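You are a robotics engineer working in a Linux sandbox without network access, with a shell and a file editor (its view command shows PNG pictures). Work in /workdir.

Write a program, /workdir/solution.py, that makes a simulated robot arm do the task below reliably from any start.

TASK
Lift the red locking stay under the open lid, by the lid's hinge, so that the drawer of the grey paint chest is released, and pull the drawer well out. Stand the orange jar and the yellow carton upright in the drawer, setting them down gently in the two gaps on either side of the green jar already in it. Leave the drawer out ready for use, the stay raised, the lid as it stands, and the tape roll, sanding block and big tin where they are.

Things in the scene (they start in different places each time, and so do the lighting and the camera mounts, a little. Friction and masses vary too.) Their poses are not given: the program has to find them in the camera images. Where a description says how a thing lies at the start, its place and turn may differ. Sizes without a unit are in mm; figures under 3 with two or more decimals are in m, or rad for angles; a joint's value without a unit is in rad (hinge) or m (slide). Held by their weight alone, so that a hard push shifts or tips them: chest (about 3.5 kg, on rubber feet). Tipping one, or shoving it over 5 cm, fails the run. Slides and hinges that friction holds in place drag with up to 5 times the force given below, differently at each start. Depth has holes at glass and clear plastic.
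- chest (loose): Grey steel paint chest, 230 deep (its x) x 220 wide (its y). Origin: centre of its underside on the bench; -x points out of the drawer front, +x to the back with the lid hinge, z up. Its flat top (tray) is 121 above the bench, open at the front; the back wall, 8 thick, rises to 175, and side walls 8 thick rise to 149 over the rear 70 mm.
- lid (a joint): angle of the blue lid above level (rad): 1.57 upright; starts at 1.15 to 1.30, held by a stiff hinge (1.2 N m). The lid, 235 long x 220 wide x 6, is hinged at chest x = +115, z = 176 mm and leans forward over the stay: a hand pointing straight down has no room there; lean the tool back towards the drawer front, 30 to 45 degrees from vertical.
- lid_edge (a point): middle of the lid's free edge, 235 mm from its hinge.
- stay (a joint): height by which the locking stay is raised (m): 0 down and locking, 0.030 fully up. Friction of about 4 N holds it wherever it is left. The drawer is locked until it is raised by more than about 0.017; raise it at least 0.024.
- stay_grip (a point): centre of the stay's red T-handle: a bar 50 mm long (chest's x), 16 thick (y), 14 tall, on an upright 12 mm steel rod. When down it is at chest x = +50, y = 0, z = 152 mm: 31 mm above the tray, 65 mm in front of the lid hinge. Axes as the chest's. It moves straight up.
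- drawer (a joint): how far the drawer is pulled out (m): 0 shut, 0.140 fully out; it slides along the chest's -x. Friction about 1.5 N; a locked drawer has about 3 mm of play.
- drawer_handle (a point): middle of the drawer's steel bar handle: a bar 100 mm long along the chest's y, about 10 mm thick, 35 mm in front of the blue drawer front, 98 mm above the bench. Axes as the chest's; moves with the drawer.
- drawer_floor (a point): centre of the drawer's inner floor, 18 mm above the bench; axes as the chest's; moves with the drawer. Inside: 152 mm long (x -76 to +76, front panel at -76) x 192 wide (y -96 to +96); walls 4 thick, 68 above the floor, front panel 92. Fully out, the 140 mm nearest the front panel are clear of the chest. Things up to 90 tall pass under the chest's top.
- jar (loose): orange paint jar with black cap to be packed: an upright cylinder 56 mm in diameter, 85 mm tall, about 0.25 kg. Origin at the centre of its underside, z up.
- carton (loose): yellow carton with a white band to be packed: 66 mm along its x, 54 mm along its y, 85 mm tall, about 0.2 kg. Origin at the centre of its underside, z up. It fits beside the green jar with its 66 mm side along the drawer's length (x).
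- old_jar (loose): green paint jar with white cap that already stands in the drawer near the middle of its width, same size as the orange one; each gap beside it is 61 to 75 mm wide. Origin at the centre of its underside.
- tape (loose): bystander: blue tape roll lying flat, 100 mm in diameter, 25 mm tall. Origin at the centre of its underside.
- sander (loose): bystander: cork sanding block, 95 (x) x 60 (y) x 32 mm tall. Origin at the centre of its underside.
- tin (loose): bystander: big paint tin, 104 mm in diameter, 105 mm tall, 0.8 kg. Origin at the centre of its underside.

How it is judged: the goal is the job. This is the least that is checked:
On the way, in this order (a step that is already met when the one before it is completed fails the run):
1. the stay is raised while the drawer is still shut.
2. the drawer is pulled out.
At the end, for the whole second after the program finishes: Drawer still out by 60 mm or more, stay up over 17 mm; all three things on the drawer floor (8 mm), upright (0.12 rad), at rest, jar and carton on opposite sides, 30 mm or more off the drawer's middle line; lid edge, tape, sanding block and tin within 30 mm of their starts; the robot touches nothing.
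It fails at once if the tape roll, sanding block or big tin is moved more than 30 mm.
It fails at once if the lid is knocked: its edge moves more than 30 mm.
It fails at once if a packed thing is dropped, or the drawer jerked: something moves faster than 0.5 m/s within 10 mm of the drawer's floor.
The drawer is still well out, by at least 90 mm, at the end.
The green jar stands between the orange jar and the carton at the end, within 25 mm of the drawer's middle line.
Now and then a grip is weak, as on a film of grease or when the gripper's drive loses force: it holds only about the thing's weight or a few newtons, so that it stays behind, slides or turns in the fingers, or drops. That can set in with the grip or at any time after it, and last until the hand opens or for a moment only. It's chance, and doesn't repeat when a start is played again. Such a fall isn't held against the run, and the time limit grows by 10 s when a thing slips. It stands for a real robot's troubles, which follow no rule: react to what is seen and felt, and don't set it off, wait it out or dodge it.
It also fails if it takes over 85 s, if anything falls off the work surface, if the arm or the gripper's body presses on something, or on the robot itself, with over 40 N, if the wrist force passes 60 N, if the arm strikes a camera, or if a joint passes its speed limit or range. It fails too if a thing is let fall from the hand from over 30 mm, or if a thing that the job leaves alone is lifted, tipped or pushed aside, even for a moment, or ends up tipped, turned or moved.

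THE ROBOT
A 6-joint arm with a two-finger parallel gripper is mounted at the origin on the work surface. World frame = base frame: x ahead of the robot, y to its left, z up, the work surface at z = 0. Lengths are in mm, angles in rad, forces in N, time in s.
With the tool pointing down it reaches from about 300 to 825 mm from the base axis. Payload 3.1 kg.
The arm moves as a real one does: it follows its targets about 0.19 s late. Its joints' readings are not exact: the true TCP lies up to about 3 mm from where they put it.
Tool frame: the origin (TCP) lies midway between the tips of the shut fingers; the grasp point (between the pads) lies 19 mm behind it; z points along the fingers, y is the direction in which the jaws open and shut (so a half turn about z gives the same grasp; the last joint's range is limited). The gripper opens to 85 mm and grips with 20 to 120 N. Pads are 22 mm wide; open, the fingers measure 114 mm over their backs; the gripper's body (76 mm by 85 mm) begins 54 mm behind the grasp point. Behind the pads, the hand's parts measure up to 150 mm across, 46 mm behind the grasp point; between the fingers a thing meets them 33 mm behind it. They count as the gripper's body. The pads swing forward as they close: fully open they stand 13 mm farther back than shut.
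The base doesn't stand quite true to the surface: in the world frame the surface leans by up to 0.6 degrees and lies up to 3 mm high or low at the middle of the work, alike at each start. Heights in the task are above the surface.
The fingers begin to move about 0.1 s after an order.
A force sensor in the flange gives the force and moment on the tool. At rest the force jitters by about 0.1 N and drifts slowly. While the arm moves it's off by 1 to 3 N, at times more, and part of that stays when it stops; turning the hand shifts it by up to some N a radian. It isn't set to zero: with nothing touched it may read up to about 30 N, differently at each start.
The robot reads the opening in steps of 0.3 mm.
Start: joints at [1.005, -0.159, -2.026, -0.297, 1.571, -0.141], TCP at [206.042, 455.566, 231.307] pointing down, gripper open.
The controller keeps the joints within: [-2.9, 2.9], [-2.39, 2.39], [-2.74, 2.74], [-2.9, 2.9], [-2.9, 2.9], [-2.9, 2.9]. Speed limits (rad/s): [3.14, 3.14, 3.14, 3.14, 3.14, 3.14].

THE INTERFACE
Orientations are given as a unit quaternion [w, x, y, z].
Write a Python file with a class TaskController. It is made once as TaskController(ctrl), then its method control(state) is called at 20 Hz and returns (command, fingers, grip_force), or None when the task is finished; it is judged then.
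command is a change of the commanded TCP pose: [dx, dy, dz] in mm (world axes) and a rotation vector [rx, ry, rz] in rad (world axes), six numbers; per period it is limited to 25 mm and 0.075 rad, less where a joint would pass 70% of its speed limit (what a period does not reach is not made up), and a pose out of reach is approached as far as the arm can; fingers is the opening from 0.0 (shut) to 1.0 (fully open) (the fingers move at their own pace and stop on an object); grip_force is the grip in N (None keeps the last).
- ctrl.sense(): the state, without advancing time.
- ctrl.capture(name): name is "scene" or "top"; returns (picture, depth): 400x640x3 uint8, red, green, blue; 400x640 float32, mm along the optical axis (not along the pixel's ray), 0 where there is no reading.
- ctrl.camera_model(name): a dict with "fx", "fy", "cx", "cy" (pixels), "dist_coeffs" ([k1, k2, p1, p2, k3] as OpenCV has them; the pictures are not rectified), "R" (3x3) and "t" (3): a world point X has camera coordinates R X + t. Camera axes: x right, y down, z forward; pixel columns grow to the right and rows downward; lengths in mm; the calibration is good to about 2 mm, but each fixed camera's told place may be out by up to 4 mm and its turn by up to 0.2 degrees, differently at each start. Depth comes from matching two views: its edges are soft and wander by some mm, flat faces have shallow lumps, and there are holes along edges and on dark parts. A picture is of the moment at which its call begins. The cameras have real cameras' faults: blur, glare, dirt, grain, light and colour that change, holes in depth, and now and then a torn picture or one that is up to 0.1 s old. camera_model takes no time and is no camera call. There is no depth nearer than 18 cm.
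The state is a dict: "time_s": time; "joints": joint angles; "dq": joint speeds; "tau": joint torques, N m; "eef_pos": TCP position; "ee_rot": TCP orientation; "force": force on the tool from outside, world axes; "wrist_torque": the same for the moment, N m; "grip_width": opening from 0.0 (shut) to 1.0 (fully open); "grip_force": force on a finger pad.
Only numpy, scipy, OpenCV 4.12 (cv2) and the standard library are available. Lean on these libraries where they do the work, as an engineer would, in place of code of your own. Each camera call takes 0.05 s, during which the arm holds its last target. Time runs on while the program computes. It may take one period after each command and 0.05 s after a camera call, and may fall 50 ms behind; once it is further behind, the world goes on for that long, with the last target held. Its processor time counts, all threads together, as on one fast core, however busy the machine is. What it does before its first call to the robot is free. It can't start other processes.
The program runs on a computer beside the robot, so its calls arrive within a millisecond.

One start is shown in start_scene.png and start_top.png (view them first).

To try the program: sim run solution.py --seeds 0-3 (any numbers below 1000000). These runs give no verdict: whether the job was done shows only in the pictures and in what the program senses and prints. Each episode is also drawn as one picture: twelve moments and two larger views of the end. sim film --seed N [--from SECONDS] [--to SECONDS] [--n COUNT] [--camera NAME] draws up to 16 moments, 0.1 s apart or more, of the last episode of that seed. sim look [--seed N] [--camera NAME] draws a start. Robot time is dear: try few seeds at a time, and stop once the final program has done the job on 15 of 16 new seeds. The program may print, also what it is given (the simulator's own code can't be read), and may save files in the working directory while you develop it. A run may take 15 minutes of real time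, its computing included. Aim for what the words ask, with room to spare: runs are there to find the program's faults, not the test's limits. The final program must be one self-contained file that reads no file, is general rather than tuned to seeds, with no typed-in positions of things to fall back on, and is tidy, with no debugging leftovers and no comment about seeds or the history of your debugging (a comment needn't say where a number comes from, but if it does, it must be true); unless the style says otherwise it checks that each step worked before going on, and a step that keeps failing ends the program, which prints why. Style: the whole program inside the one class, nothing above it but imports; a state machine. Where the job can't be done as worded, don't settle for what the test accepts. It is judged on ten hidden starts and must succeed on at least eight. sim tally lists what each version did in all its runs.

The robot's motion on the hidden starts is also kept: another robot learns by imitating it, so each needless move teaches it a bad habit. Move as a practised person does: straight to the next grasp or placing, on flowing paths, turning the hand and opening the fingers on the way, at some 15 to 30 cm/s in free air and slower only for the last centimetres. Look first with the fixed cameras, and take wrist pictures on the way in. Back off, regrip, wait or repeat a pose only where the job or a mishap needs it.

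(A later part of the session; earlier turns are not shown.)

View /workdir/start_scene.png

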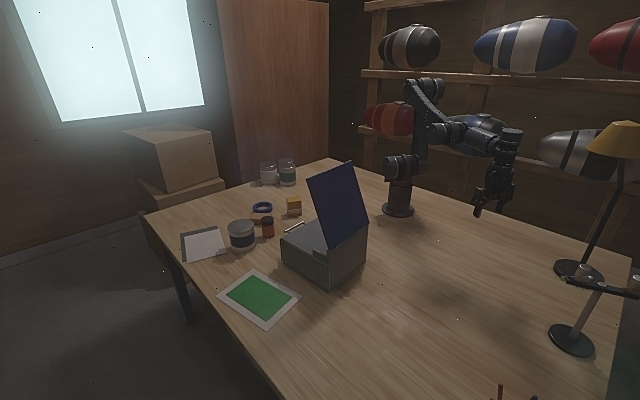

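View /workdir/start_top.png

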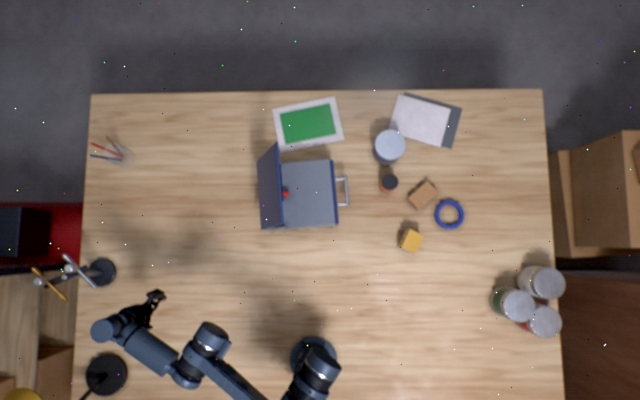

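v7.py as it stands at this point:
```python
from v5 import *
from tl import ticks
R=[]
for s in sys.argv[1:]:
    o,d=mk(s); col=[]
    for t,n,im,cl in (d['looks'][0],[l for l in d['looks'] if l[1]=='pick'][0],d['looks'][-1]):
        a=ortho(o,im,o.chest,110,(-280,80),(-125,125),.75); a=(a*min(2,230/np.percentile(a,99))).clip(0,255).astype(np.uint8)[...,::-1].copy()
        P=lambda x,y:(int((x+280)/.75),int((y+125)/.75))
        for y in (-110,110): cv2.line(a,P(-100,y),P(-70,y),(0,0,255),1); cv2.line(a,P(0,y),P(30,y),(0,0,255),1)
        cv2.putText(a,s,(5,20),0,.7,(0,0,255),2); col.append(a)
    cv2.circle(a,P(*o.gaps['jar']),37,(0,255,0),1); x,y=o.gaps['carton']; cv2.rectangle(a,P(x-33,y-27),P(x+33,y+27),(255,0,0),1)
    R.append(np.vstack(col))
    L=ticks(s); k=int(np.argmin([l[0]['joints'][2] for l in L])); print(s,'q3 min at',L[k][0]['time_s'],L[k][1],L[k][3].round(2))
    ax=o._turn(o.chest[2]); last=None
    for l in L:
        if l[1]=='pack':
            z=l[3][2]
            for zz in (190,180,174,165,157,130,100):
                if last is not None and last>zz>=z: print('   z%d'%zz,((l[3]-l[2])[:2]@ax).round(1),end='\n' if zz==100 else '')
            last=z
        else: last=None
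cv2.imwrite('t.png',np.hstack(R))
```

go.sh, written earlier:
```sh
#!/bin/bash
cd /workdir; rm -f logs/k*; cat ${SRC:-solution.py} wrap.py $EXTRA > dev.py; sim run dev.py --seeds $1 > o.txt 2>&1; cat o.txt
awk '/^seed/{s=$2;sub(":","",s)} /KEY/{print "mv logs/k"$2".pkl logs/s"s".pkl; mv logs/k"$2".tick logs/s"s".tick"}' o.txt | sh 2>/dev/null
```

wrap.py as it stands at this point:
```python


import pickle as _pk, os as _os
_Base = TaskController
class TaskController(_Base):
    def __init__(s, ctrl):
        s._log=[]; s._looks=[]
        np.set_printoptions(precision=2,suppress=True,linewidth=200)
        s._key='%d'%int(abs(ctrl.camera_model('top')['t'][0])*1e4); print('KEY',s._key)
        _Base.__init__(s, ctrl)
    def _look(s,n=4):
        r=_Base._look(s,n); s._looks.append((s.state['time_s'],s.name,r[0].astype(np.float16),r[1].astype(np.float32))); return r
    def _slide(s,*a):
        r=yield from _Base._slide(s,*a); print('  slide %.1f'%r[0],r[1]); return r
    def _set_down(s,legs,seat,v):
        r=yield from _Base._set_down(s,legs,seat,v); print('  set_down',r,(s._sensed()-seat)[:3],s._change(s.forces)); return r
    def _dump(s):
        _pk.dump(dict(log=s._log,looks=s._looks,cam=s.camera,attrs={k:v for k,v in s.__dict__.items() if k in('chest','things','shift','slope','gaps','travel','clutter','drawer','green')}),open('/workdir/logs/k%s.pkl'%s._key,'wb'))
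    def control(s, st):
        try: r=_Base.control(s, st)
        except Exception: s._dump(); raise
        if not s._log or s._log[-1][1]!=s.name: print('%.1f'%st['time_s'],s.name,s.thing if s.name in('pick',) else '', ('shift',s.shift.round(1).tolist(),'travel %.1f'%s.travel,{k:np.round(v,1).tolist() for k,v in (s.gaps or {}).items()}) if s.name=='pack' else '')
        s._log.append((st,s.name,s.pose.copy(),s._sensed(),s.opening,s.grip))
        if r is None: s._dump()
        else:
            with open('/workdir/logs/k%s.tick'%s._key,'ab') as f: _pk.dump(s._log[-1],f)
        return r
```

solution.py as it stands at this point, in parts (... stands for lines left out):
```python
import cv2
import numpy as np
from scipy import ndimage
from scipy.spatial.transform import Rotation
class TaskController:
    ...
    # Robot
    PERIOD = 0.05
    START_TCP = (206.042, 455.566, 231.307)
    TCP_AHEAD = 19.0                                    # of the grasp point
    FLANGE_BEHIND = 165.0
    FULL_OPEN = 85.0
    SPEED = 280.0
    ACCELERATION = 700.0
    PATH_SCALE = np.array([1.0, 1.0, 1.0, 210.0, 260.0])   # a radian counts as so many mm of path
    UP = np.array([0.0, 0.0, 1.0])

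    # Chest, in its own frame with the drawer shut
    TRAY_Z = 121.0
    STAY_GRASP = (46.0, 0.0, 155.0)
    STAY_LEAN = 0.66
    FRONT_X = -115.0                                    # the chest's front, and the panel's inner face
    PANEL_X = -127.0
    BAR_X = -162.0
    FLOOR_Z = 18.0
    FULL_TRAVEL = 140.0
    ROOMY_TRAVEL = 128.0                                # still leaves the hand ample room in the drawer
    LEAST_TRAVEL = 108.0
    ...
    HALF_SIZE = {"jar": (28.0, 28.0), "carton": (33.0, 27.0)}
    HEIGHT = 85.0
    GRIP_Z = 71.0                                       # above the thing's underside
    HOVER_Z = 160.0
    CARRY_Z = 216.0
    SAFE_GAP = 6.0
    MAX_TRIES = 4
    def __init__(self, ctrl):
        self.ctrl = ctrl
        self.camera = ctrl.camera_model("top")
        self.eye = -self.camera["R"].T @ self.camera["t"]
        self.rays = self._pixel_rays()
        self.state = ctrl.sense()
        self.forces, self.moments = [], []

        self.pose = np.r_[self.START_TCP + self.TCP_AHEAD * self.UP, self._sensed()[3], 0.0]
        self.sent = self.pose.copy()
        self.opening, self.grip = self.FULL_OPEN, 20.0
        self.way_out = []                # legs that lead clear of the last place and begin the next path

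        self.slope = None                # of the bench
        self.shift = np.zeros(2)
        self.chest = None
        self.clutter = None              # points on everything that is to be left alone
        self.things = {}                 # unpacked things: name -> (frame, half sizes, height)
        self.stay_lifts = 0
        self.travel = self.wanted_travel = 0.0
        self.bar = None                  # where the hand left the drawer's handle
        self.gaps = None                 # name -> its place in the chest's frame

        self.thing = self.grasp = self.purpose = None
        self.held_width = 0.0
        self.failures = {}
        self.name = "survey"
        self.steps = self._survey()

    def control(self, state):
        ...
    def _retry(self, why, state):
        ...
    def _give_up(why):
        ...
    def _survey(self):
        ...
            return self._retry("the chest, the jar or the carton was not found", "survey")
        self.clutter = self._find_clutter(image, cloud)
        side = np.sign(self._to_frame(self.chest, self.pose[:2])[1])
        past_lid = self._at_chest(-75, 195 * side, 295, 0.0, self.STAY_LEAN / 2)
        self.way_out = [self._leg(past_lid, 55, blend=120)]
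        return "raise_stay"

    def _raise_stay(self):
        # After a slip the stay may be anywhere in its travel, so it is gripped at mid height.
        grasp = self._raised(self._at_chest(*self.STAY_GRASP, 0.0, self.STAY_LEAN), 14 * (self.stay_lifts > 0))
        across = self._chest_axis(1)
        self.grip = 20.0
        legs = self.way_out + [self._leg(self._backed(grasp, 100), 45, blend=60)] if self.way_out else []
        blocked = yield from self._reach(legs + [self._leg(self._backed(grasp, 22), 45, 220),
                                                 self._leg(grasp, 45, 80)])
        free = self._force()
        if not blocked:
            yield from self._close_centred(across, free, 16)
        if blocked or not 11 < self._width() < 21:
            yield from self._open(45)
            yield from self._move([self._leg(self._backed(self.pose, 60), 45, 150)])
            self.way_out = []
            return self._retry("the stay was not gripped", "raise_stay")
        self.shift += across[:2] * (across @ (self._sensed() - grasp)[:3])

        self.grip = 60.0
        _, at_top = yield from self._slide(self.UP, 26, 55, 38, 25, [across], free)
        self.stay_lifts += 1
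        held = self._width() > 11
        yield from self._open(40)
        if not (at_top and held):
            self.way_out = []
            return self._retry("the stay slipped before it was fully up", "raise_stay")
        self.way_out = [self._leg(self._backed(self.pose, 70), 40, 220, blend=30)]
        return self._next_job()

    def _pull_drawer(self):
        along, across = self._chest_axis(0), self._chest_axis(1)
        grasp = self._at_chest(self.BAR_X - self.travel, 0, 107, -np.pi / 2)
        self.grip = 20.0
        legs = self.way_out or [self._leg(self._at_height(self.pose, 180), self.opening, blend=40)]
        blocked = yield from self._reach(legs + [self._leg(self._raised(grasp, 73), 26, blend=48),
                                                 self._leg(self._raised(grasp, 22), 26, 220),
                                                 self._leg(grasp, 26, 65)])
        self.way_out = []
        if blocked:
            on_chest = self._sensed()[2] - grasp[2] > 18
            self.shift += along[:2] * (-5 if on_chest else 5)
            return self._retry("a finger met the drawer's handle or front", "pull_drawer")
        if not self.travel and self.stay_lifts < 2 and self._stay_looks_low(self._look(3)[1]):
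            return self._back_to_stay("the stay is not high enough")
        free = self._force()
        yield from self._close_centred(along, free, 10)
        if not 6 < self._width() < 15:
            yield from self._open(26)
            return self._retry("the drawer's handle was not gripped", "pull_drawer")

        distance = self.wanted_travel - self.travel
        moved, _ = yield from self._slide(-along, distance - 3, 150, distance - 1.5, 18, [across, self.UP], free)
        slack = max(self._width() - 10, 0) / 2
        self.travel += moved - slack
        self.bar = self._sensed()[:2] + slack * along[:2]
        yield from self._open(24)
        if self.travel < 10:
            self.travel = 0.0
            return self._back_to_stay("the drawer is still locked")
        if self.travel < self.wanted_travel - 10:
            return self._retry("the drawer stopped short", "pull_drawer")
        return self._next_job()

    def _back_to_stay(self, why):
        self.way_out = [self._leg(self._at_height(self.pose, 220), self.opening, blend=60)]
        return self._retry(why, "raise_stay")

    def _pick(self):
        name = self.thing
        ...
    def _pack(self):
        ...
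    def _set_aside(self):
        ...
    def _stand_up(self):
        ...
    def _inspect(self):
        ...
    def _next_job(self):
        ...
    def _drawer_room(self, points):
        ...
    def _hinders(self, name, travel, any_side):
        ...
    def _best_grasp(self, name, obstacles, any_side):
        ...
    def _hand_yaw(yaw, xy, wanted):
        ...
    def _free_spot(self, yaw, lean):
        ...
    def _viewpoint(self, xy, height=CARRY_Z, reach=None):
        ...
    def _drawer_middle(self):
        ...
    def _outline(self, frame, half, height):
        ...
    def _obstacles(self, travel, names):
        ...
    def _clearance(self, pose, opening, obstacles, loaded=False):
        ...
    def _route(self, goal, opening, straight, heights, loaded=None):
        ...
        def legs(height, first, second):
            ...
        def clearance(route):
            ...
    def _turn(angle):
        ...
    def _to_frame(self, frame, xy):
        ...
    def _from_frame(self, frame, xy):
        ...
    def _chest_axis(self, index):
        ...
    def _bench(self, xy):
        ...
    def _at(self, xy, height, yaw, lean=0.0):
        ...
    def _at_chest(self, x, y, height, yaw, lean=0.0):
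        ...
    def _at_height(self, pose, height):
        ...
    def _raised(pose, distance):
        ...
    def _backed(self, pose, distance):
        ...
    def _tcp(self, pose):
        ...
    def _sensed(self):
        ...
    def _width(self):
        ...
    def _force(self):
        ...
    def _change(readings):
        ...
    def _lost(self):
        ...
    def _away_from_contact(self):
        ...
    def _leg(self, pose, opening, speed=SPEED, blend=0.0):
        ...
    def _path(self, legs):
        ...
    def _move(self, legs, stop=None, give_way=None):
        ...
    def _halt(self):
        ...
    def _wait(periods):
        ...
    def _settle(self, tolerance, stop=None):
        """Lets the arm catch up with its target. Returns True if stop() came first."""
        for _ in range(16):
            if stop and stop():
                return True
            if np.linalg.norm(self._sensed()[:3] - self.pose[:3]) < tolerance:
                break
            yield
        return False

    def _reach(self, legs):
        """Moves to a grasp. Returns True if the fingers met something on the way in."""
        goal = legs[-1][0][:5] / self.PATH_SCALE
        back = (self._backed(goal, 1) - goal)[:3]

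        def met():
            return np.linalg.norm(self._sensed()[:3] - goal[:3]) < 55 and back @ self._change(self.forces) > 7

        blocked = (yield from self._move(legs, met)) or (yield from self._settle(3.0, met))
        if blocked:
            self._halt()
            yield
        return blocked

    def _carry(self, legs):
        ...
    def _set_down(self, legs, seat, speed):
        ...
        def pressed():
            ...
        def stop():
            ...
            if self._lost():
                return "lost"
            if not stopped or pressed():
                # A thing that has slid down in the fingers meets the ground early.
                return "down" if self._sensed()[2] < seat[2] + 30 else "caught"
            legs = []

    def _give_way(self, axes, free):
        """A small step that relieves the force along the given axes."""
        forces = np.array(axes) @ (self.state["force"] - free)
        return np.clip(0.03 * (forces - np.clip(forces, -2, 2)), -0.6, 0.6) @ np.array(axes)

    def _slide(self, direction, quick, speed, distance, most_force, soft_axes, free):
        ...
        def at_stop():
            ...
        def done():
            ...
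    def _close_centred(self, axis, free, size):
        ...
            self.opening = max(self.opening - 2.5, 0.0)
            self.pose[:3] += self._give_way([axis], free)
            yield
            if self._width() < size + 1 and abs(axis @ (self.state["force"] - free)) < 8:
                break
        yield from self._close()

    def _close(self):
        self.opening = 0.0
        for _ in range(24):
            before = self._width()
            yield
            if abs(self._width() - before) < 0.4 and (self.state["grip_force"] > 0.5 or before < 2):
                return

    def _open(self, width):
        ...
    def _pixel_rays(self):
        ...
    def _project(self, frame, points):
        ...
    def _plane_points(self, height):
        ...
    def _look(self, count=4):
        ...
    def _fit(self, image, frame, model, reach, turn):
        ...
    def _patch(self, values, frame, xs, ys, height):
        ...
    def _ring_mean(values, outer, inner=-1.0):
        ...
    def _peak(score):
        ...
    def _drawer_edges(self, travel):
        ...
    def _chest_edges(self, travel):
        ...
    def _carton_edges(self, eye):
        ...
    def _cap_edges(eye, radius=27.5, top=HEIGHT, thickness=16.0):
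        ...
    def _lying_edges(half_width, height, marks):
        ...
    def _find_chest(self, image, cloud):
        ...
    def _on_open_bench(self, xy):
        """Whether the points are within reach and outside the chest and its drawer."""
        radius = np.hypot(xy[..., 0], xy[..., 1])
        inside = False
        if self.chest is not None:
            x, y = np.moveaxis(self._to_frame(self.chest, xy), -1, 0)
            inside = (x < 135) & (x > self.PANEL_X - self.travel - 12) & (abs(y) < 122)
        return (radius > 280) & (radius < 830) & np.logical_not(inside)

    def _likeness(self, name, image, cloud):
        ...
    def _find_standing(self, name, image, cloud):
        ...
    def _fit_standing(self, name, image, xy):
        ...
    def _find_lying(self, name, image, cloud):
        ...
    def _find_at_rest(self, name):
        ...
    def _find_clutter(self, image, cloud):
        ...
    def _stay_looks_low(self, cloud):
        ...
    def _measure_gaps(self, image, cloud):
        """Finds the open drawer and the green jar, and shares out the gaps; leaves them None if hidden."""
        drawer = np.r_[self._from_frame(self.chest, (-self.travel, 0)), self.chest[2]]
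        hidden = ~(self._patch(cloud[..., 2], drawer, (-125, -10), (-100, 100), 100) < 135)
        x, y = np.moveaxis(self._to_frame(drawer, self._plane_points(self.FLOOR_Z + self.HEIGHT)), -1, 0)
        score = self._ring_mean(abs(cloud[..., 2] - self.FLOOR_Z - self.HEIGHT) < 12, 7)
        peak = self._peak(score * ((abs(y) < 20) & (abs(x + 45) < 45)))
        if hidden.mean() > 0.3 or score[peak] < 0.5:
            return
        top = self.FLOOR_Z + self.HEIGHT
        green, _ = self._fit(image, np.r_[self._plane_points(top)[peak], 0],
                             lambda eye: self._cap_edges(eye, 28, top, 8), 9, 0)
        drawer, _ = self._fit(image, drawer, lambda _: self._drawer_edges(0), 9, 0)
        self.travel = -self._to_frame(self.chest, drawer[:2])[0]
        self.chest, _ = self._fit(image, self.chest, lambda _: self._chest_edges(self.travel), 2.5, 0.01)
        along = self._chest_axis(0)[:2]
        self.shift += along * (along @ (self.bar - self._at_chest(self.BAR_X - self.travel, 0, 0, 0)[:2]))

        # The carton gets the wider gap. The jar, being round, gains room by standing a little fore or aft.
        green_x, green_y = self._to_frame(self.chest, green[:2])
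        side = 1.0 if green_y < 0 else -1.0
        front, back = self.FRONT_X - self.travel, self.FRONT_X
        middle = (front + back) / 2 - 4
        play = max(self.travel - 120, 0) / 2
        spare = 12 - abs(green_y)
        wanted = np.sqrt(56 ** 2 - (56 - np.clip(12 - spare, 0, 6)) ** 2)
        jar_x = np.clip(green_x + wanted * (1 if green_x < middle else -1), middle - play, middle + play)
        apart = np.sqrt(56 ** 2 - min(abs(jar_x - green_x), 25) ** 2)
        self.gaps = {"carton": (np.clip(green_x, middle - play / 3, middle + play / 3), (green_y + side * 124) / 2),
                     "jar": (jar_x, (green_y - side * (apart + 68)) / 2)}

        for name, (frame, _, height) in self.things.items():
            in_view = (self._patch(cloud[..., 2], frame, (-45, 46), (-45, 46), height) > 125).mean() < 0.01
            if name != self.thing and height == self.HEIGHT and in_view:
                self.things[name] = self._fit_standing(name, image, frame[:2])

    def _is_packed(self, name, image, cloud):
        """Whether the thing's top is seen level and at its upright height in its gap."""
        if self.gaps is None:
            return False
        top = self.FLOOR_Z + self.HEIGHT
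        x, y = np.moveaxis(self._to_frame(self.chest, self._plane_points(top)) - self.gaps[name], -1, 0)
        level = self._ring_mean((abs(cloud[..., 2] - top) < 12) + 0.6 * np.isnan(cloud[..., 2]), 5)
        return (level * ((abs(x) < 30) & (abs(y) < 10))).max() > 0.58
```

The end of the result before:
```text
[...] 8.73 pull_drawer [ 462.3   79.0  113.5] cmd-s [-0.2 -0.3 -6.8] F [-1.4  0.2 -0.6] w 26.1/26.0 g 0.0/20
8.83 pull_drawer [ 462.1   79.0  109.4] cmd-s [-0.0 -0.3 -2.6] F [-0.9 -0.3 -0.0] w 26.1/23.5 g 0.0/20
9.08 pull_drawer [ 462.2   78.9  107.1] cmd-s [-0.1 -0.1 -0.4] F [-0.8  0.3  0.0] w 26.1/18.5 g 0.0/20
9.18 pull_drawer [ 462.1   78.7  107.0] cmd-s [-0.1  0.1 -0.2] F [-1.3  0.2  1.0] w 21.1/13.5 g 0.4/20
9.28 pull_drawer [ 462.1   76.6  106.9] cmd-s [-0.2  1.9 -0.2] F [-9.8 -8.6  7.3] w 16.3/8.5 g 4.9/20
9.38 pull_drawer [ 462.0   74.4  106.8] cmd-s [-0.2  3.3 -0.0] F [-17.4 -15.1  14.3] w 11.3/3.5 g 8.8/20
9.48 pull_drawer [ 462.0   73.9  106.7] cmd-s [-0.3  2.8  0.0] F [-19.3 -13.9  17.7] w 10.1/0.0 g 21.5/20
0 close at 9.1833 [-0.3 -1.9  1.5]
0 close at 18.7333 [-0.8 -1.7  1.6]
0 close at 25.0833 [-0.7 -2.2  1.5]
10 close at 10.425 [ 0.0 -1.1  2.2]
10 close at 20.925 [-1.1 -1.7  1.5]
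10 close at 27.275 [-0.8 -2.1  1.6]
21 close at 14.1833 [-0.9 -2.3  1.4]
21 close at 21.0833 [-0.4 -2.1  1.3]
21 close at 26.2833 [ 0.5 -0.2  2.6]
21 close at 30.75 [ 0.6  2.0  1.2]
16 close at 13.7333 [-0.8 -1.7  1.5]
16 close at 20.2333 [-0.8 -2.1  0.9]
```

```bash
cd /workdir; cat > ed.py <<'E'
def edit(pairs,path='/workdir/solution.py'):
    s=open(path).read()
    for p in pairs:
        if len(p)==2:
            assert s.count(p[0])==1,(s.count(p[0]),p[0]); s=s.replace(*p)
        else:
            assert s.count(p[0])==1,(s.count(p[0]),p[0]); a=s.index(p[0]); b=s.index(p[1],a); s=s[:a]+p[2]+s[b:]
    open(path,'w').write(s)
E
python3 - <<'E'
from ed import edit
edit([
("ACCELERATION = 700.0","ACCELERATION = 520.0"),
("    def _raise_stay(self):","    def _back_to_stay",'''    def _raise_stay(self):
        # After a slip the stay may be anywhere in its travel, so it is gripped at mid height.
        grasp = self._raised(self._at_chest(*self.STAY_GRASP, 0.0, self.STAY_LEAN), 14 * (self.stay_lifts > 0))
        across = self._chest_axis(1)
        legs = self.way_out + [self._leg(self._backed(grasp, 100), 45, blend=60)] if self.way_out else []
        self.way_out, self.grip = [], 20.0
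        blocked = yield from self._reach(legs + [self._leg(self._backed(grasp, 22), 42, 220),
                                                 self._leg(grasp, 38, 80)])
        free = self._force()
        offset = 0.0 if blocked else (yield from self._close_centred(across, free, 15.5))
        if blocked or not 11 < self._width() < 21:
            yield from self._open(45)
            yield from self._move([self._leg(self._backed(self.pose, 60), 45, 150)])
            return self._retry("the stay was not gripped", "raise_stay")
        if not self.stay_lifts:
            self.shift += offset * across[:2]

        self.grip = 60.0
        stages = [(12, 30), (42, 14)] if self.stay_lifts else [(28, 55), (50, 9)]
        at_top = yield from self._slide(self.UP, stages, 0, 38, 25, lambda: self._give_way(across, free), free)
        self.stay_lifts += 1
        held = self._width() > 11
        yield from self._open(40)
        if not (at_top and held):
            return self._retry("the stay slipped before it was fully up", "raise_stay")
        self.way_out = [self._leg(self._backed(self.pose, 70), 40, 220, blend=30)]
        return self._next_job()

    def _pull_drawer(self):
        along = self._chest_axis(0)
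        grasp = self._at_chest(self.BAR_X - self.travel, 0, 107, -np.pi / 2)
        legs = self.way_out or [self._leg(self._at_height(self.pose, 180), self.opening, blend=40)]
        self.way_out, self.grip = [], 40.0
        blocked = yield from self._reach(legs + [self._leg(self._raised(grasp, 73), 26, blend=48),
                                                 self._leg(self._raised(grasp, 22), 26, 220),
                                                 self._leg(grasp, 26, 65)])
        if blocked:
            on_chest = self._sensed()[2] - grasp[2] > 18
            self.shift += along[:2] * (-5 if on_chest else 5)
            return self._retry("a finger met the drawer's handle or front", "pull_drawer")
        if not self.travel and self.stay_lifts < 2 and self._stay_looks_low(self._look(3)[1]):
            return self._back_to_stay("the stay is not high enough")

        # The fingers close round the bar without pinching it, so no side force reaches the loose chest.
        distance = self.wanted_travel - self.travel + 1
        stages = [(9, 40), (max(distance - 4, 10), 170), (distance + 14, 22)]
        yield from self._slide(-along, stages, 13, distance - 2, 12.5, None, self._force())
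        hooked = self.pad_force > 0.2
        self.bar = self._sensed()[:2] + (self._width() - 10) / 2 * along[:2]
        travel = self.travel + along[:2] @ (grasp[:2] - self.bar)
        yield from self._open(24)
        if travel < 12:
            return self._back_to_stay("the drawer is still locked")
        if not hooked:
            return self._retry("the drawer did not follow the hand", "pull_drawer")
        self.travel = travel
        if travel < self.wanted_travel - 12:
            return self._retry("the drawer stopped short", "pull_drawer")
        return self._next_job()

'''),
("    def _give_way(self, axes, free):","    def _close(self):",'''    def _give_way(self, axis, free):
        """A small step along the axis that relieves the force along it."""
        force = axis @ (self.state["force"] - free)
        return axis * np.clip(0.02 * (force - np.clip(force, -3, 3)), -0.4, 0.4)

    def _slide(self, direction, stages, opening, distance, most_force, give_way, free):
        """Draws a slide through the stages (distance, speed) until it has come the distance or meets its stop.

        Returns whether a stop was felt, and leaves the typical force on the pads in self.pad_force.
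        """
        start = self._sensed()[:3]
        came, drags, pads = [0.0], [], [0.0]

        def load():
            return min(direction @ (free - force) for force in self.forces[-2:])

        def at_stop():
            slowed = len(drags) > 5 and came[-1] - came[-2] < 2
            return load() > most_force or (slowed and load() > np.percentile(drags, 70) + 2.5)

        def done():
            came.append(direction @ (self._sensed()[:3] - start))
            pads.append(self.state["grip_force"])
            if came[-1] > 3 and came[-1] - came[-2] > 0.4:
                drags.append(load())
            return came[-1] > distance or at_stop() or self._width() < 5

        step = np.r_[direction, 0, 0]
        yield from self._move([self._leg(self.pose + far * step, opening, speed) for far, speed in stages],
                              done, give_way)
        felt, self.pad_force = at_stop(), np.percentile(pads, 75)
        self._halt()
        self.pose -= 3 * step * felt
        yield
        return felt

    def _close_centred(self, axis, free, size):
        """Closes gently on a fixed part. Returns how far along the jaws' axis it lay from where it was sought.

        The opening at which the first finger touches tells the offset, which the arm then makes up.
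        """
        sought, offset = self.pose[:3].copy(), 0.0
        self.opening = size + 18
        while self.opening > size - 12:
            self.opening -= 2.5
            before = self._width()
            yield
            push = axis @ (self.state["force"] - free)
            if abs(push) > 3 or self.state["grip_force"] > 2:
                gap = max((before + self._width()) / 2 - size, 0) / 2
                offset = axis @ (self._sensed()[:3] - sought) + np.sign(push) * gap
                break
        self.pose[:3] += offset * axis
        if abs(offset) > 3:
            self.opening = before
            yield from self._wait(4)
        yield from self._close()
        return offset

'''),
("        self.held_width = 0.0\n","        self.held_width = self.pad_force = 0.0\n"),
("            if np.linalg.norm(self._sensed()[:3] - self.pose[:3]) < tolerance:\n",
 "            if np.linalg.norm((self._sensed() - self.pose)[:3] * [0.5, 0.5, 1]) < tolerance:\n"),
("        \"\"\"Lets the arm catch up with its target. Returns True if stop() came first.\"\"\"",
 "        \"\"\"Lets the arm catch up with its target, less strictly sideways, where its joints have play.\n\n        Returns True if stop() came first.\n        \"\"\""),
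("self._settle(3.0, met)","self._settle(2.2, met)"),
("lambda _: self._chest_edges(self.travel), 2.5, 0.01)","lambda _: self._chest_edges(self.travel), 6, 0.03)"),
("        front, back = self.FRONT_X - self.travel, self.FRONT_X\n","        for name, (frame, _, height) in self.things.items():",'''        stagger = min(4 * abs(green_y), 18) * np.sign(self.FRONT_X - self.travel / 2 - 5 - green_x)
        jar_x = self._within_hand_room("jar", green_x + stagger)
        apart = np.sqrt(56 ** 2 - min(abs(jar_x - green_x), 22) ** 2)
        self.gaps = {"carton": (self._within_hand_room("carton", green_x), (green_y + side * (28 + 96)) / 2),
                     "jar": (jar_x, (green_y - side * (apart + 96 - 28)) / 2)}

'''),
("    def _is_packed(",'''    def _within_hand_room(self, name, x):
        """The nearest x in the drawer that keeps the fingers off its front and the knuckles off the chest."""
        half = self.HALF_SIZE[name][0]
        foremost, hindmost = self.FRONT_X - self.travel + half + 29, self.FRONT_X - half - 38
        return np.clip(x, foremost, hindmost) if foremost < hindmost else (foremost + hindmost) / 2

    def _is_packed('''),
("(radius > 280) & (radius < 830)","(radius > 340) & (radius < 830)"),
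])
edit([("r=yield from _Base._slide(s,*a); print('  slide %.1f'%r[0],r[1]); return r","p=s._sensed(); r=yield from _Base._slide(s,*a); print('  slide %.1f'%(a[0]@(s._sensed()-p)[:3]),r,'pad %.1f'%s.pad_force); return r")],'/workdir/wrap.py')
E
./go.sh 12,10,11,18; python3 ev.py 12 10 11 18; python3 v7.py 12 10 11 18
```

View /workdir/t.png

```text
seed 12: ran (29.67 s, 0.23 s of it while the program computed)
  peaks (forces smoothed over 0.04 s; joint_speed as a share of its limit): {'wrist_N': 30.19, 'joint_speed': 0.41}
  printed:
    KEY 336607
    0.0 raise_stay  
      slide 30.4 True pad 62.1
    6.4 pull_drawer  
      slide 141.3 False pad 1.7
    11.5 pick jar 
    14.5 pack  ('shift', [1.1, -3.3], 'travel 137.5', {'carton': [-188.0, 60.8], 'jar': [-195.5, -62.9]})
      set_down down [1.65 1.22 0.44] [-1.89  1.97 10.43]
    18.5 pick carton 
    22.1 pack  ('shift', [1.1, -3.3], 'travel 137.5', {'carton': [-188.0, 60.8], 'jar': [-195.5, -62.9]})
      set_down down [1.86 0.41 0.76] [-0.77  0.94 12.49]
    26.6 inspect  
    Done: the jar and the carton stand in the drawer.
    28.2 None  
seed 10: ran (40.11 s, 0.26 s of it while the program computed)
  peaks (forces smoothed over 0.04 s; joint_speed as a share of its limit): {'wrist_N': 19.21, 'joint_speed': 0.43}
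  printed:
    KEY 93738
    0.0 raise_stay  
      slide 30.2 True pad 61.1
    6.9 pick carton 
    11.4 set_aside  
      set_down down [ 1.01 -0.84  1.31] [-1.1   1.19  6.02]
    14.3 pull_drawer  
      slide 140.8 False pad 3.3
    19.0 pick jar 
    21.9 pack  ('shift', [5.2, -2.1], 'travel 135.8', {'carton': [-186.0, 59.3], 'jar': [-193.8, -63.9]})
      set_down lost [-103.45 -323.86   24.81] [-0.23 -0.52 -3.42]
    At 22.5 s the jar slipped from the hand; trying again.
    22.5 inspect  
    24.1 pick jar 
    26.6 pack  ('shift', [5.2, -2.1], 'travel 135.8', {'carton': [-186.0, 59.3], 'jar': [-193.8, -63.9]})
      set_down down [ 1.45 -0.5   0.  ] [-2.5   1.44 10.54]
    30.6 pick carton 
    33.4 pack  ('shift', [5.2, -2.1], 'travel 135.8', {'carton': [-186.0, 59.3], 'jar': [-193.8, -63.9]})
      set_down down [ 1.72  0.9  -0.44] [-1.68  1.09 10.94]
    37.1 inspect  
    Done: the jar and the carton stand in the drawer.
    38.6 None  
seed 11: ran (31.08 s, 0.23 s of it while the program computed)
  peaks (forces smoothed over 0.04 s; joint_speed as a share of its limit): {'wrist_N': 20.97, 'joint_speed': 0.3}
  printed:
    KEY 167996
    0.0 raise_stay  
      slide 30.3 True pad 61.9
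    6.9 pull_drawer  
      slide 140.8 False pad 2.1
    12.0 pick carton 
    15.5 pack  ('shift', [6.0, -0.2], 'travel 142.2', {'carton': [-195.2, -59.3], 'jar': [-181.2, 63.2]})
      set_down down [1.03 0.03 0.79] [-2.02 -0.86  6.92]
    19.9 pick jar 
    23.6 pack  ('shift', [6.0, -0.2], 'travel 142.2', {'carton': [-195.2, -59.3], 'jar': [-181.2, 63.2]})
      set_down down [0.86 2.27 1.23] [-3.07  0.51  9.48]
    27.9 inspect  
    Done: the jar and the carton stand in the drawer.
    29.6 None  
seed 18: ran (33.76 s, 0.21 s of it while the program computed)
  peaks (forces smoothed over 0.04 s; joint_speed as a share of its limit): {'wrist_N': 30.79, 'joint_speed': 0.4}
  printed:
    KEY 333546
    0.0 raise_stay  
      slide 30.5 True pad 61.3
    6.7 pick carton 
    10.8 set_aside  
      set_down down [ 1.64 -0.88  3.37] [-2.49  0.63  8.81]
    13.1 pull_drawer  
      slide 140.6 False pad 4.0
    17.7 pick jar 
    20.4 pack  ('shift', [-0.4, -1.1], 'travel 135.8', {'carton': [-186.0, -61.8], 'jar': [-181.0, 61.3]})
      set_down down [2.1  1.34 0.92] [-4.4   1.84 14.69]
    24.1 pick carton 
    27.1 pack  ('shift', [-0.4, -1.1], 'travel 135.8', {'carton': [-186.0, -61.8], 'jar': [-181.0, 61.3]})
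      set_down down [1.62 0.82 0.6 ] [-1.7   1.48 10.08]
    30.6 inspect  
    Done: the jar and the carton stand in the drawer.
    32.3 None  
seed 10 drawn, picture: /workdir/pics/film_42_10.png
seed 11 drawn, picture: /workdir/pics/film_42_11.png
seed 12 drawn, picture: /workdir/pics/film_42_12.png
seed 18 drawn, picture: /workdir/pics/film_42_18.png
4 run
12: chest moved [-2.4  0.0  0.2] err jar [ 1.0 -2.2] carton [ 1.5 -2.6] -1.3deg green [-187.8   -2.1] moved [ 0.3 -0.1] gaps jar 2.9/7.3 carton 10.7/5.4 stay 180(74) q3 -2.63 q6 1.49 F rais 32 pull 8 pick 3 pack 10 pick 3 pack 13 insp 1 
10: chest moved [-2.9 -0.2  0.6] err jar [-0.9 -0.1] carton [ 2.2 -0.8] 0.2deg green [-180.3   -4.8] moved [ 0.0  0.0] gaps jar 3.9/5.0 carton 10.6/8.3 stay 179(60) q3 -2.38 q6 1.68 F rais 19 pick 3 set_ 9 pull 9 pick 3 pack 6 insp 2 pick 9 pack 11 pick 2 pack 11 insp 7 
11: chest moved [-3.2  0.8  0.5] err jar [ 1.8  3.3] carton [-3.9  3.0] -0.8deg green [-199.5    7.1] moved [ 0.1  0.3] gaps jar 1.5/6.7 carton 12.6/8.4 stay 175(93) q3 -2.36 q6 1.10 F rais 21 pull 9 pick 2 pack 7 pick 2 pack 10 insp 2 
18: chest moved [-3.2  0.0  0.2] err jar [ 4.0 -4.1] carton [ 1.3 -0.7] -1.6deg green [-167.8    1.3] moved [-0.6  0.4] gaps jar 10.9/0.6 carton 6.5/8.8 stay 175(91) q3 -2.53 q6 1.60 F rais 32 pick 5 set_ 11 pull 12 pick 4 pack 16 pick 3 pack 10 insp 2 
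12 q3 min at 26.575 pack [376.0  -4.3  87.9  -0.1   0.0]
   z190 [ 2.6 -0.2]   z180 [ 3.6 -0.5]   z174 [ 3.8 -0.6]   z165 [ 4.0 -0.7]   z157 [ 4.1 -0.7]   z130 [ 4.1 -1.0]   z100 [ 3.5 -0.6]
   z190 [ 1.5 -0.4]   z180 [ 1.8 -0.0]   z174 [ 2.0  0.3]   z165 [ 2.1  0.3]   z157 [ 2.1  0.3]   z130 [ 2.1  0.0]   z100 [ 2.1  0.2]
10 q3 min at 1.85 raise_stay [ 297.6  200.3  280.5    1.3    0.2]
   z190 [-2.7  0.5]   z180 [-1.0  0.2]   z174 [-0.7  0.1]   z165 [-0.4 -0.1]   z157 [-0.2 -0.1]   z130 [-0.0 -0.2]   z100 [ 0.0  0.2]
   z190 [ 2.6 -1.4]   z180 [ 3.5 -0.8]   z174 [ 3.7 -0.7]   z165 [ 3.8 -0.6]   z157 [ 3.9 -0.6]   z130 [ 3.9 -0.8]   z100 [ 3.0 -0.6]
11 q3 min at 27.8333 pack [449.2 136.1  88.9  -0.2   0.0]
   z190 [ 3.1  0.5]   z180 [ 4.0  0.5]   z174 [ 4.2  0.5]   z165 [ 4.0  0.3]   z157 [ 3.7  0.3]   z130 [ 2.9  0.7]   z100 [ 0.5  0.3]
   z190 [ 2.7  1.8]   z180 [ 4.0  1.8]   z174 [ 4.2  1.8]   z165 [ 4.5  1.8]   z157 [ 4.6  1.7]   z130 [ 4.7  1.6]   z100 [ 4.3  1.6]
18 q3 min at 24.0583 pack [409.3 -50.5  88.8  -0.2   0.0]
   z190 [ 1.4 -0.9]   z180 [ 2.4 -0.2]   z174 [ 2.6 -0.2]   z165 [ 2.8 -0.1]   z157 [ 2.9 -0.1]   z130 [ 2.9 -0.3]   z100 [ 2.9 -0.0]
   z190 [ 4.9 -1.5]   z180 [ 5.7 -0.5]   z174 [ 5.8 -0.4]   z165 [ 6.0 -0.3]   z157 [ 6.0 -0.3]   z130 [ 6.0 -0.5]   z100 [ 5.7 -0.2]
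```

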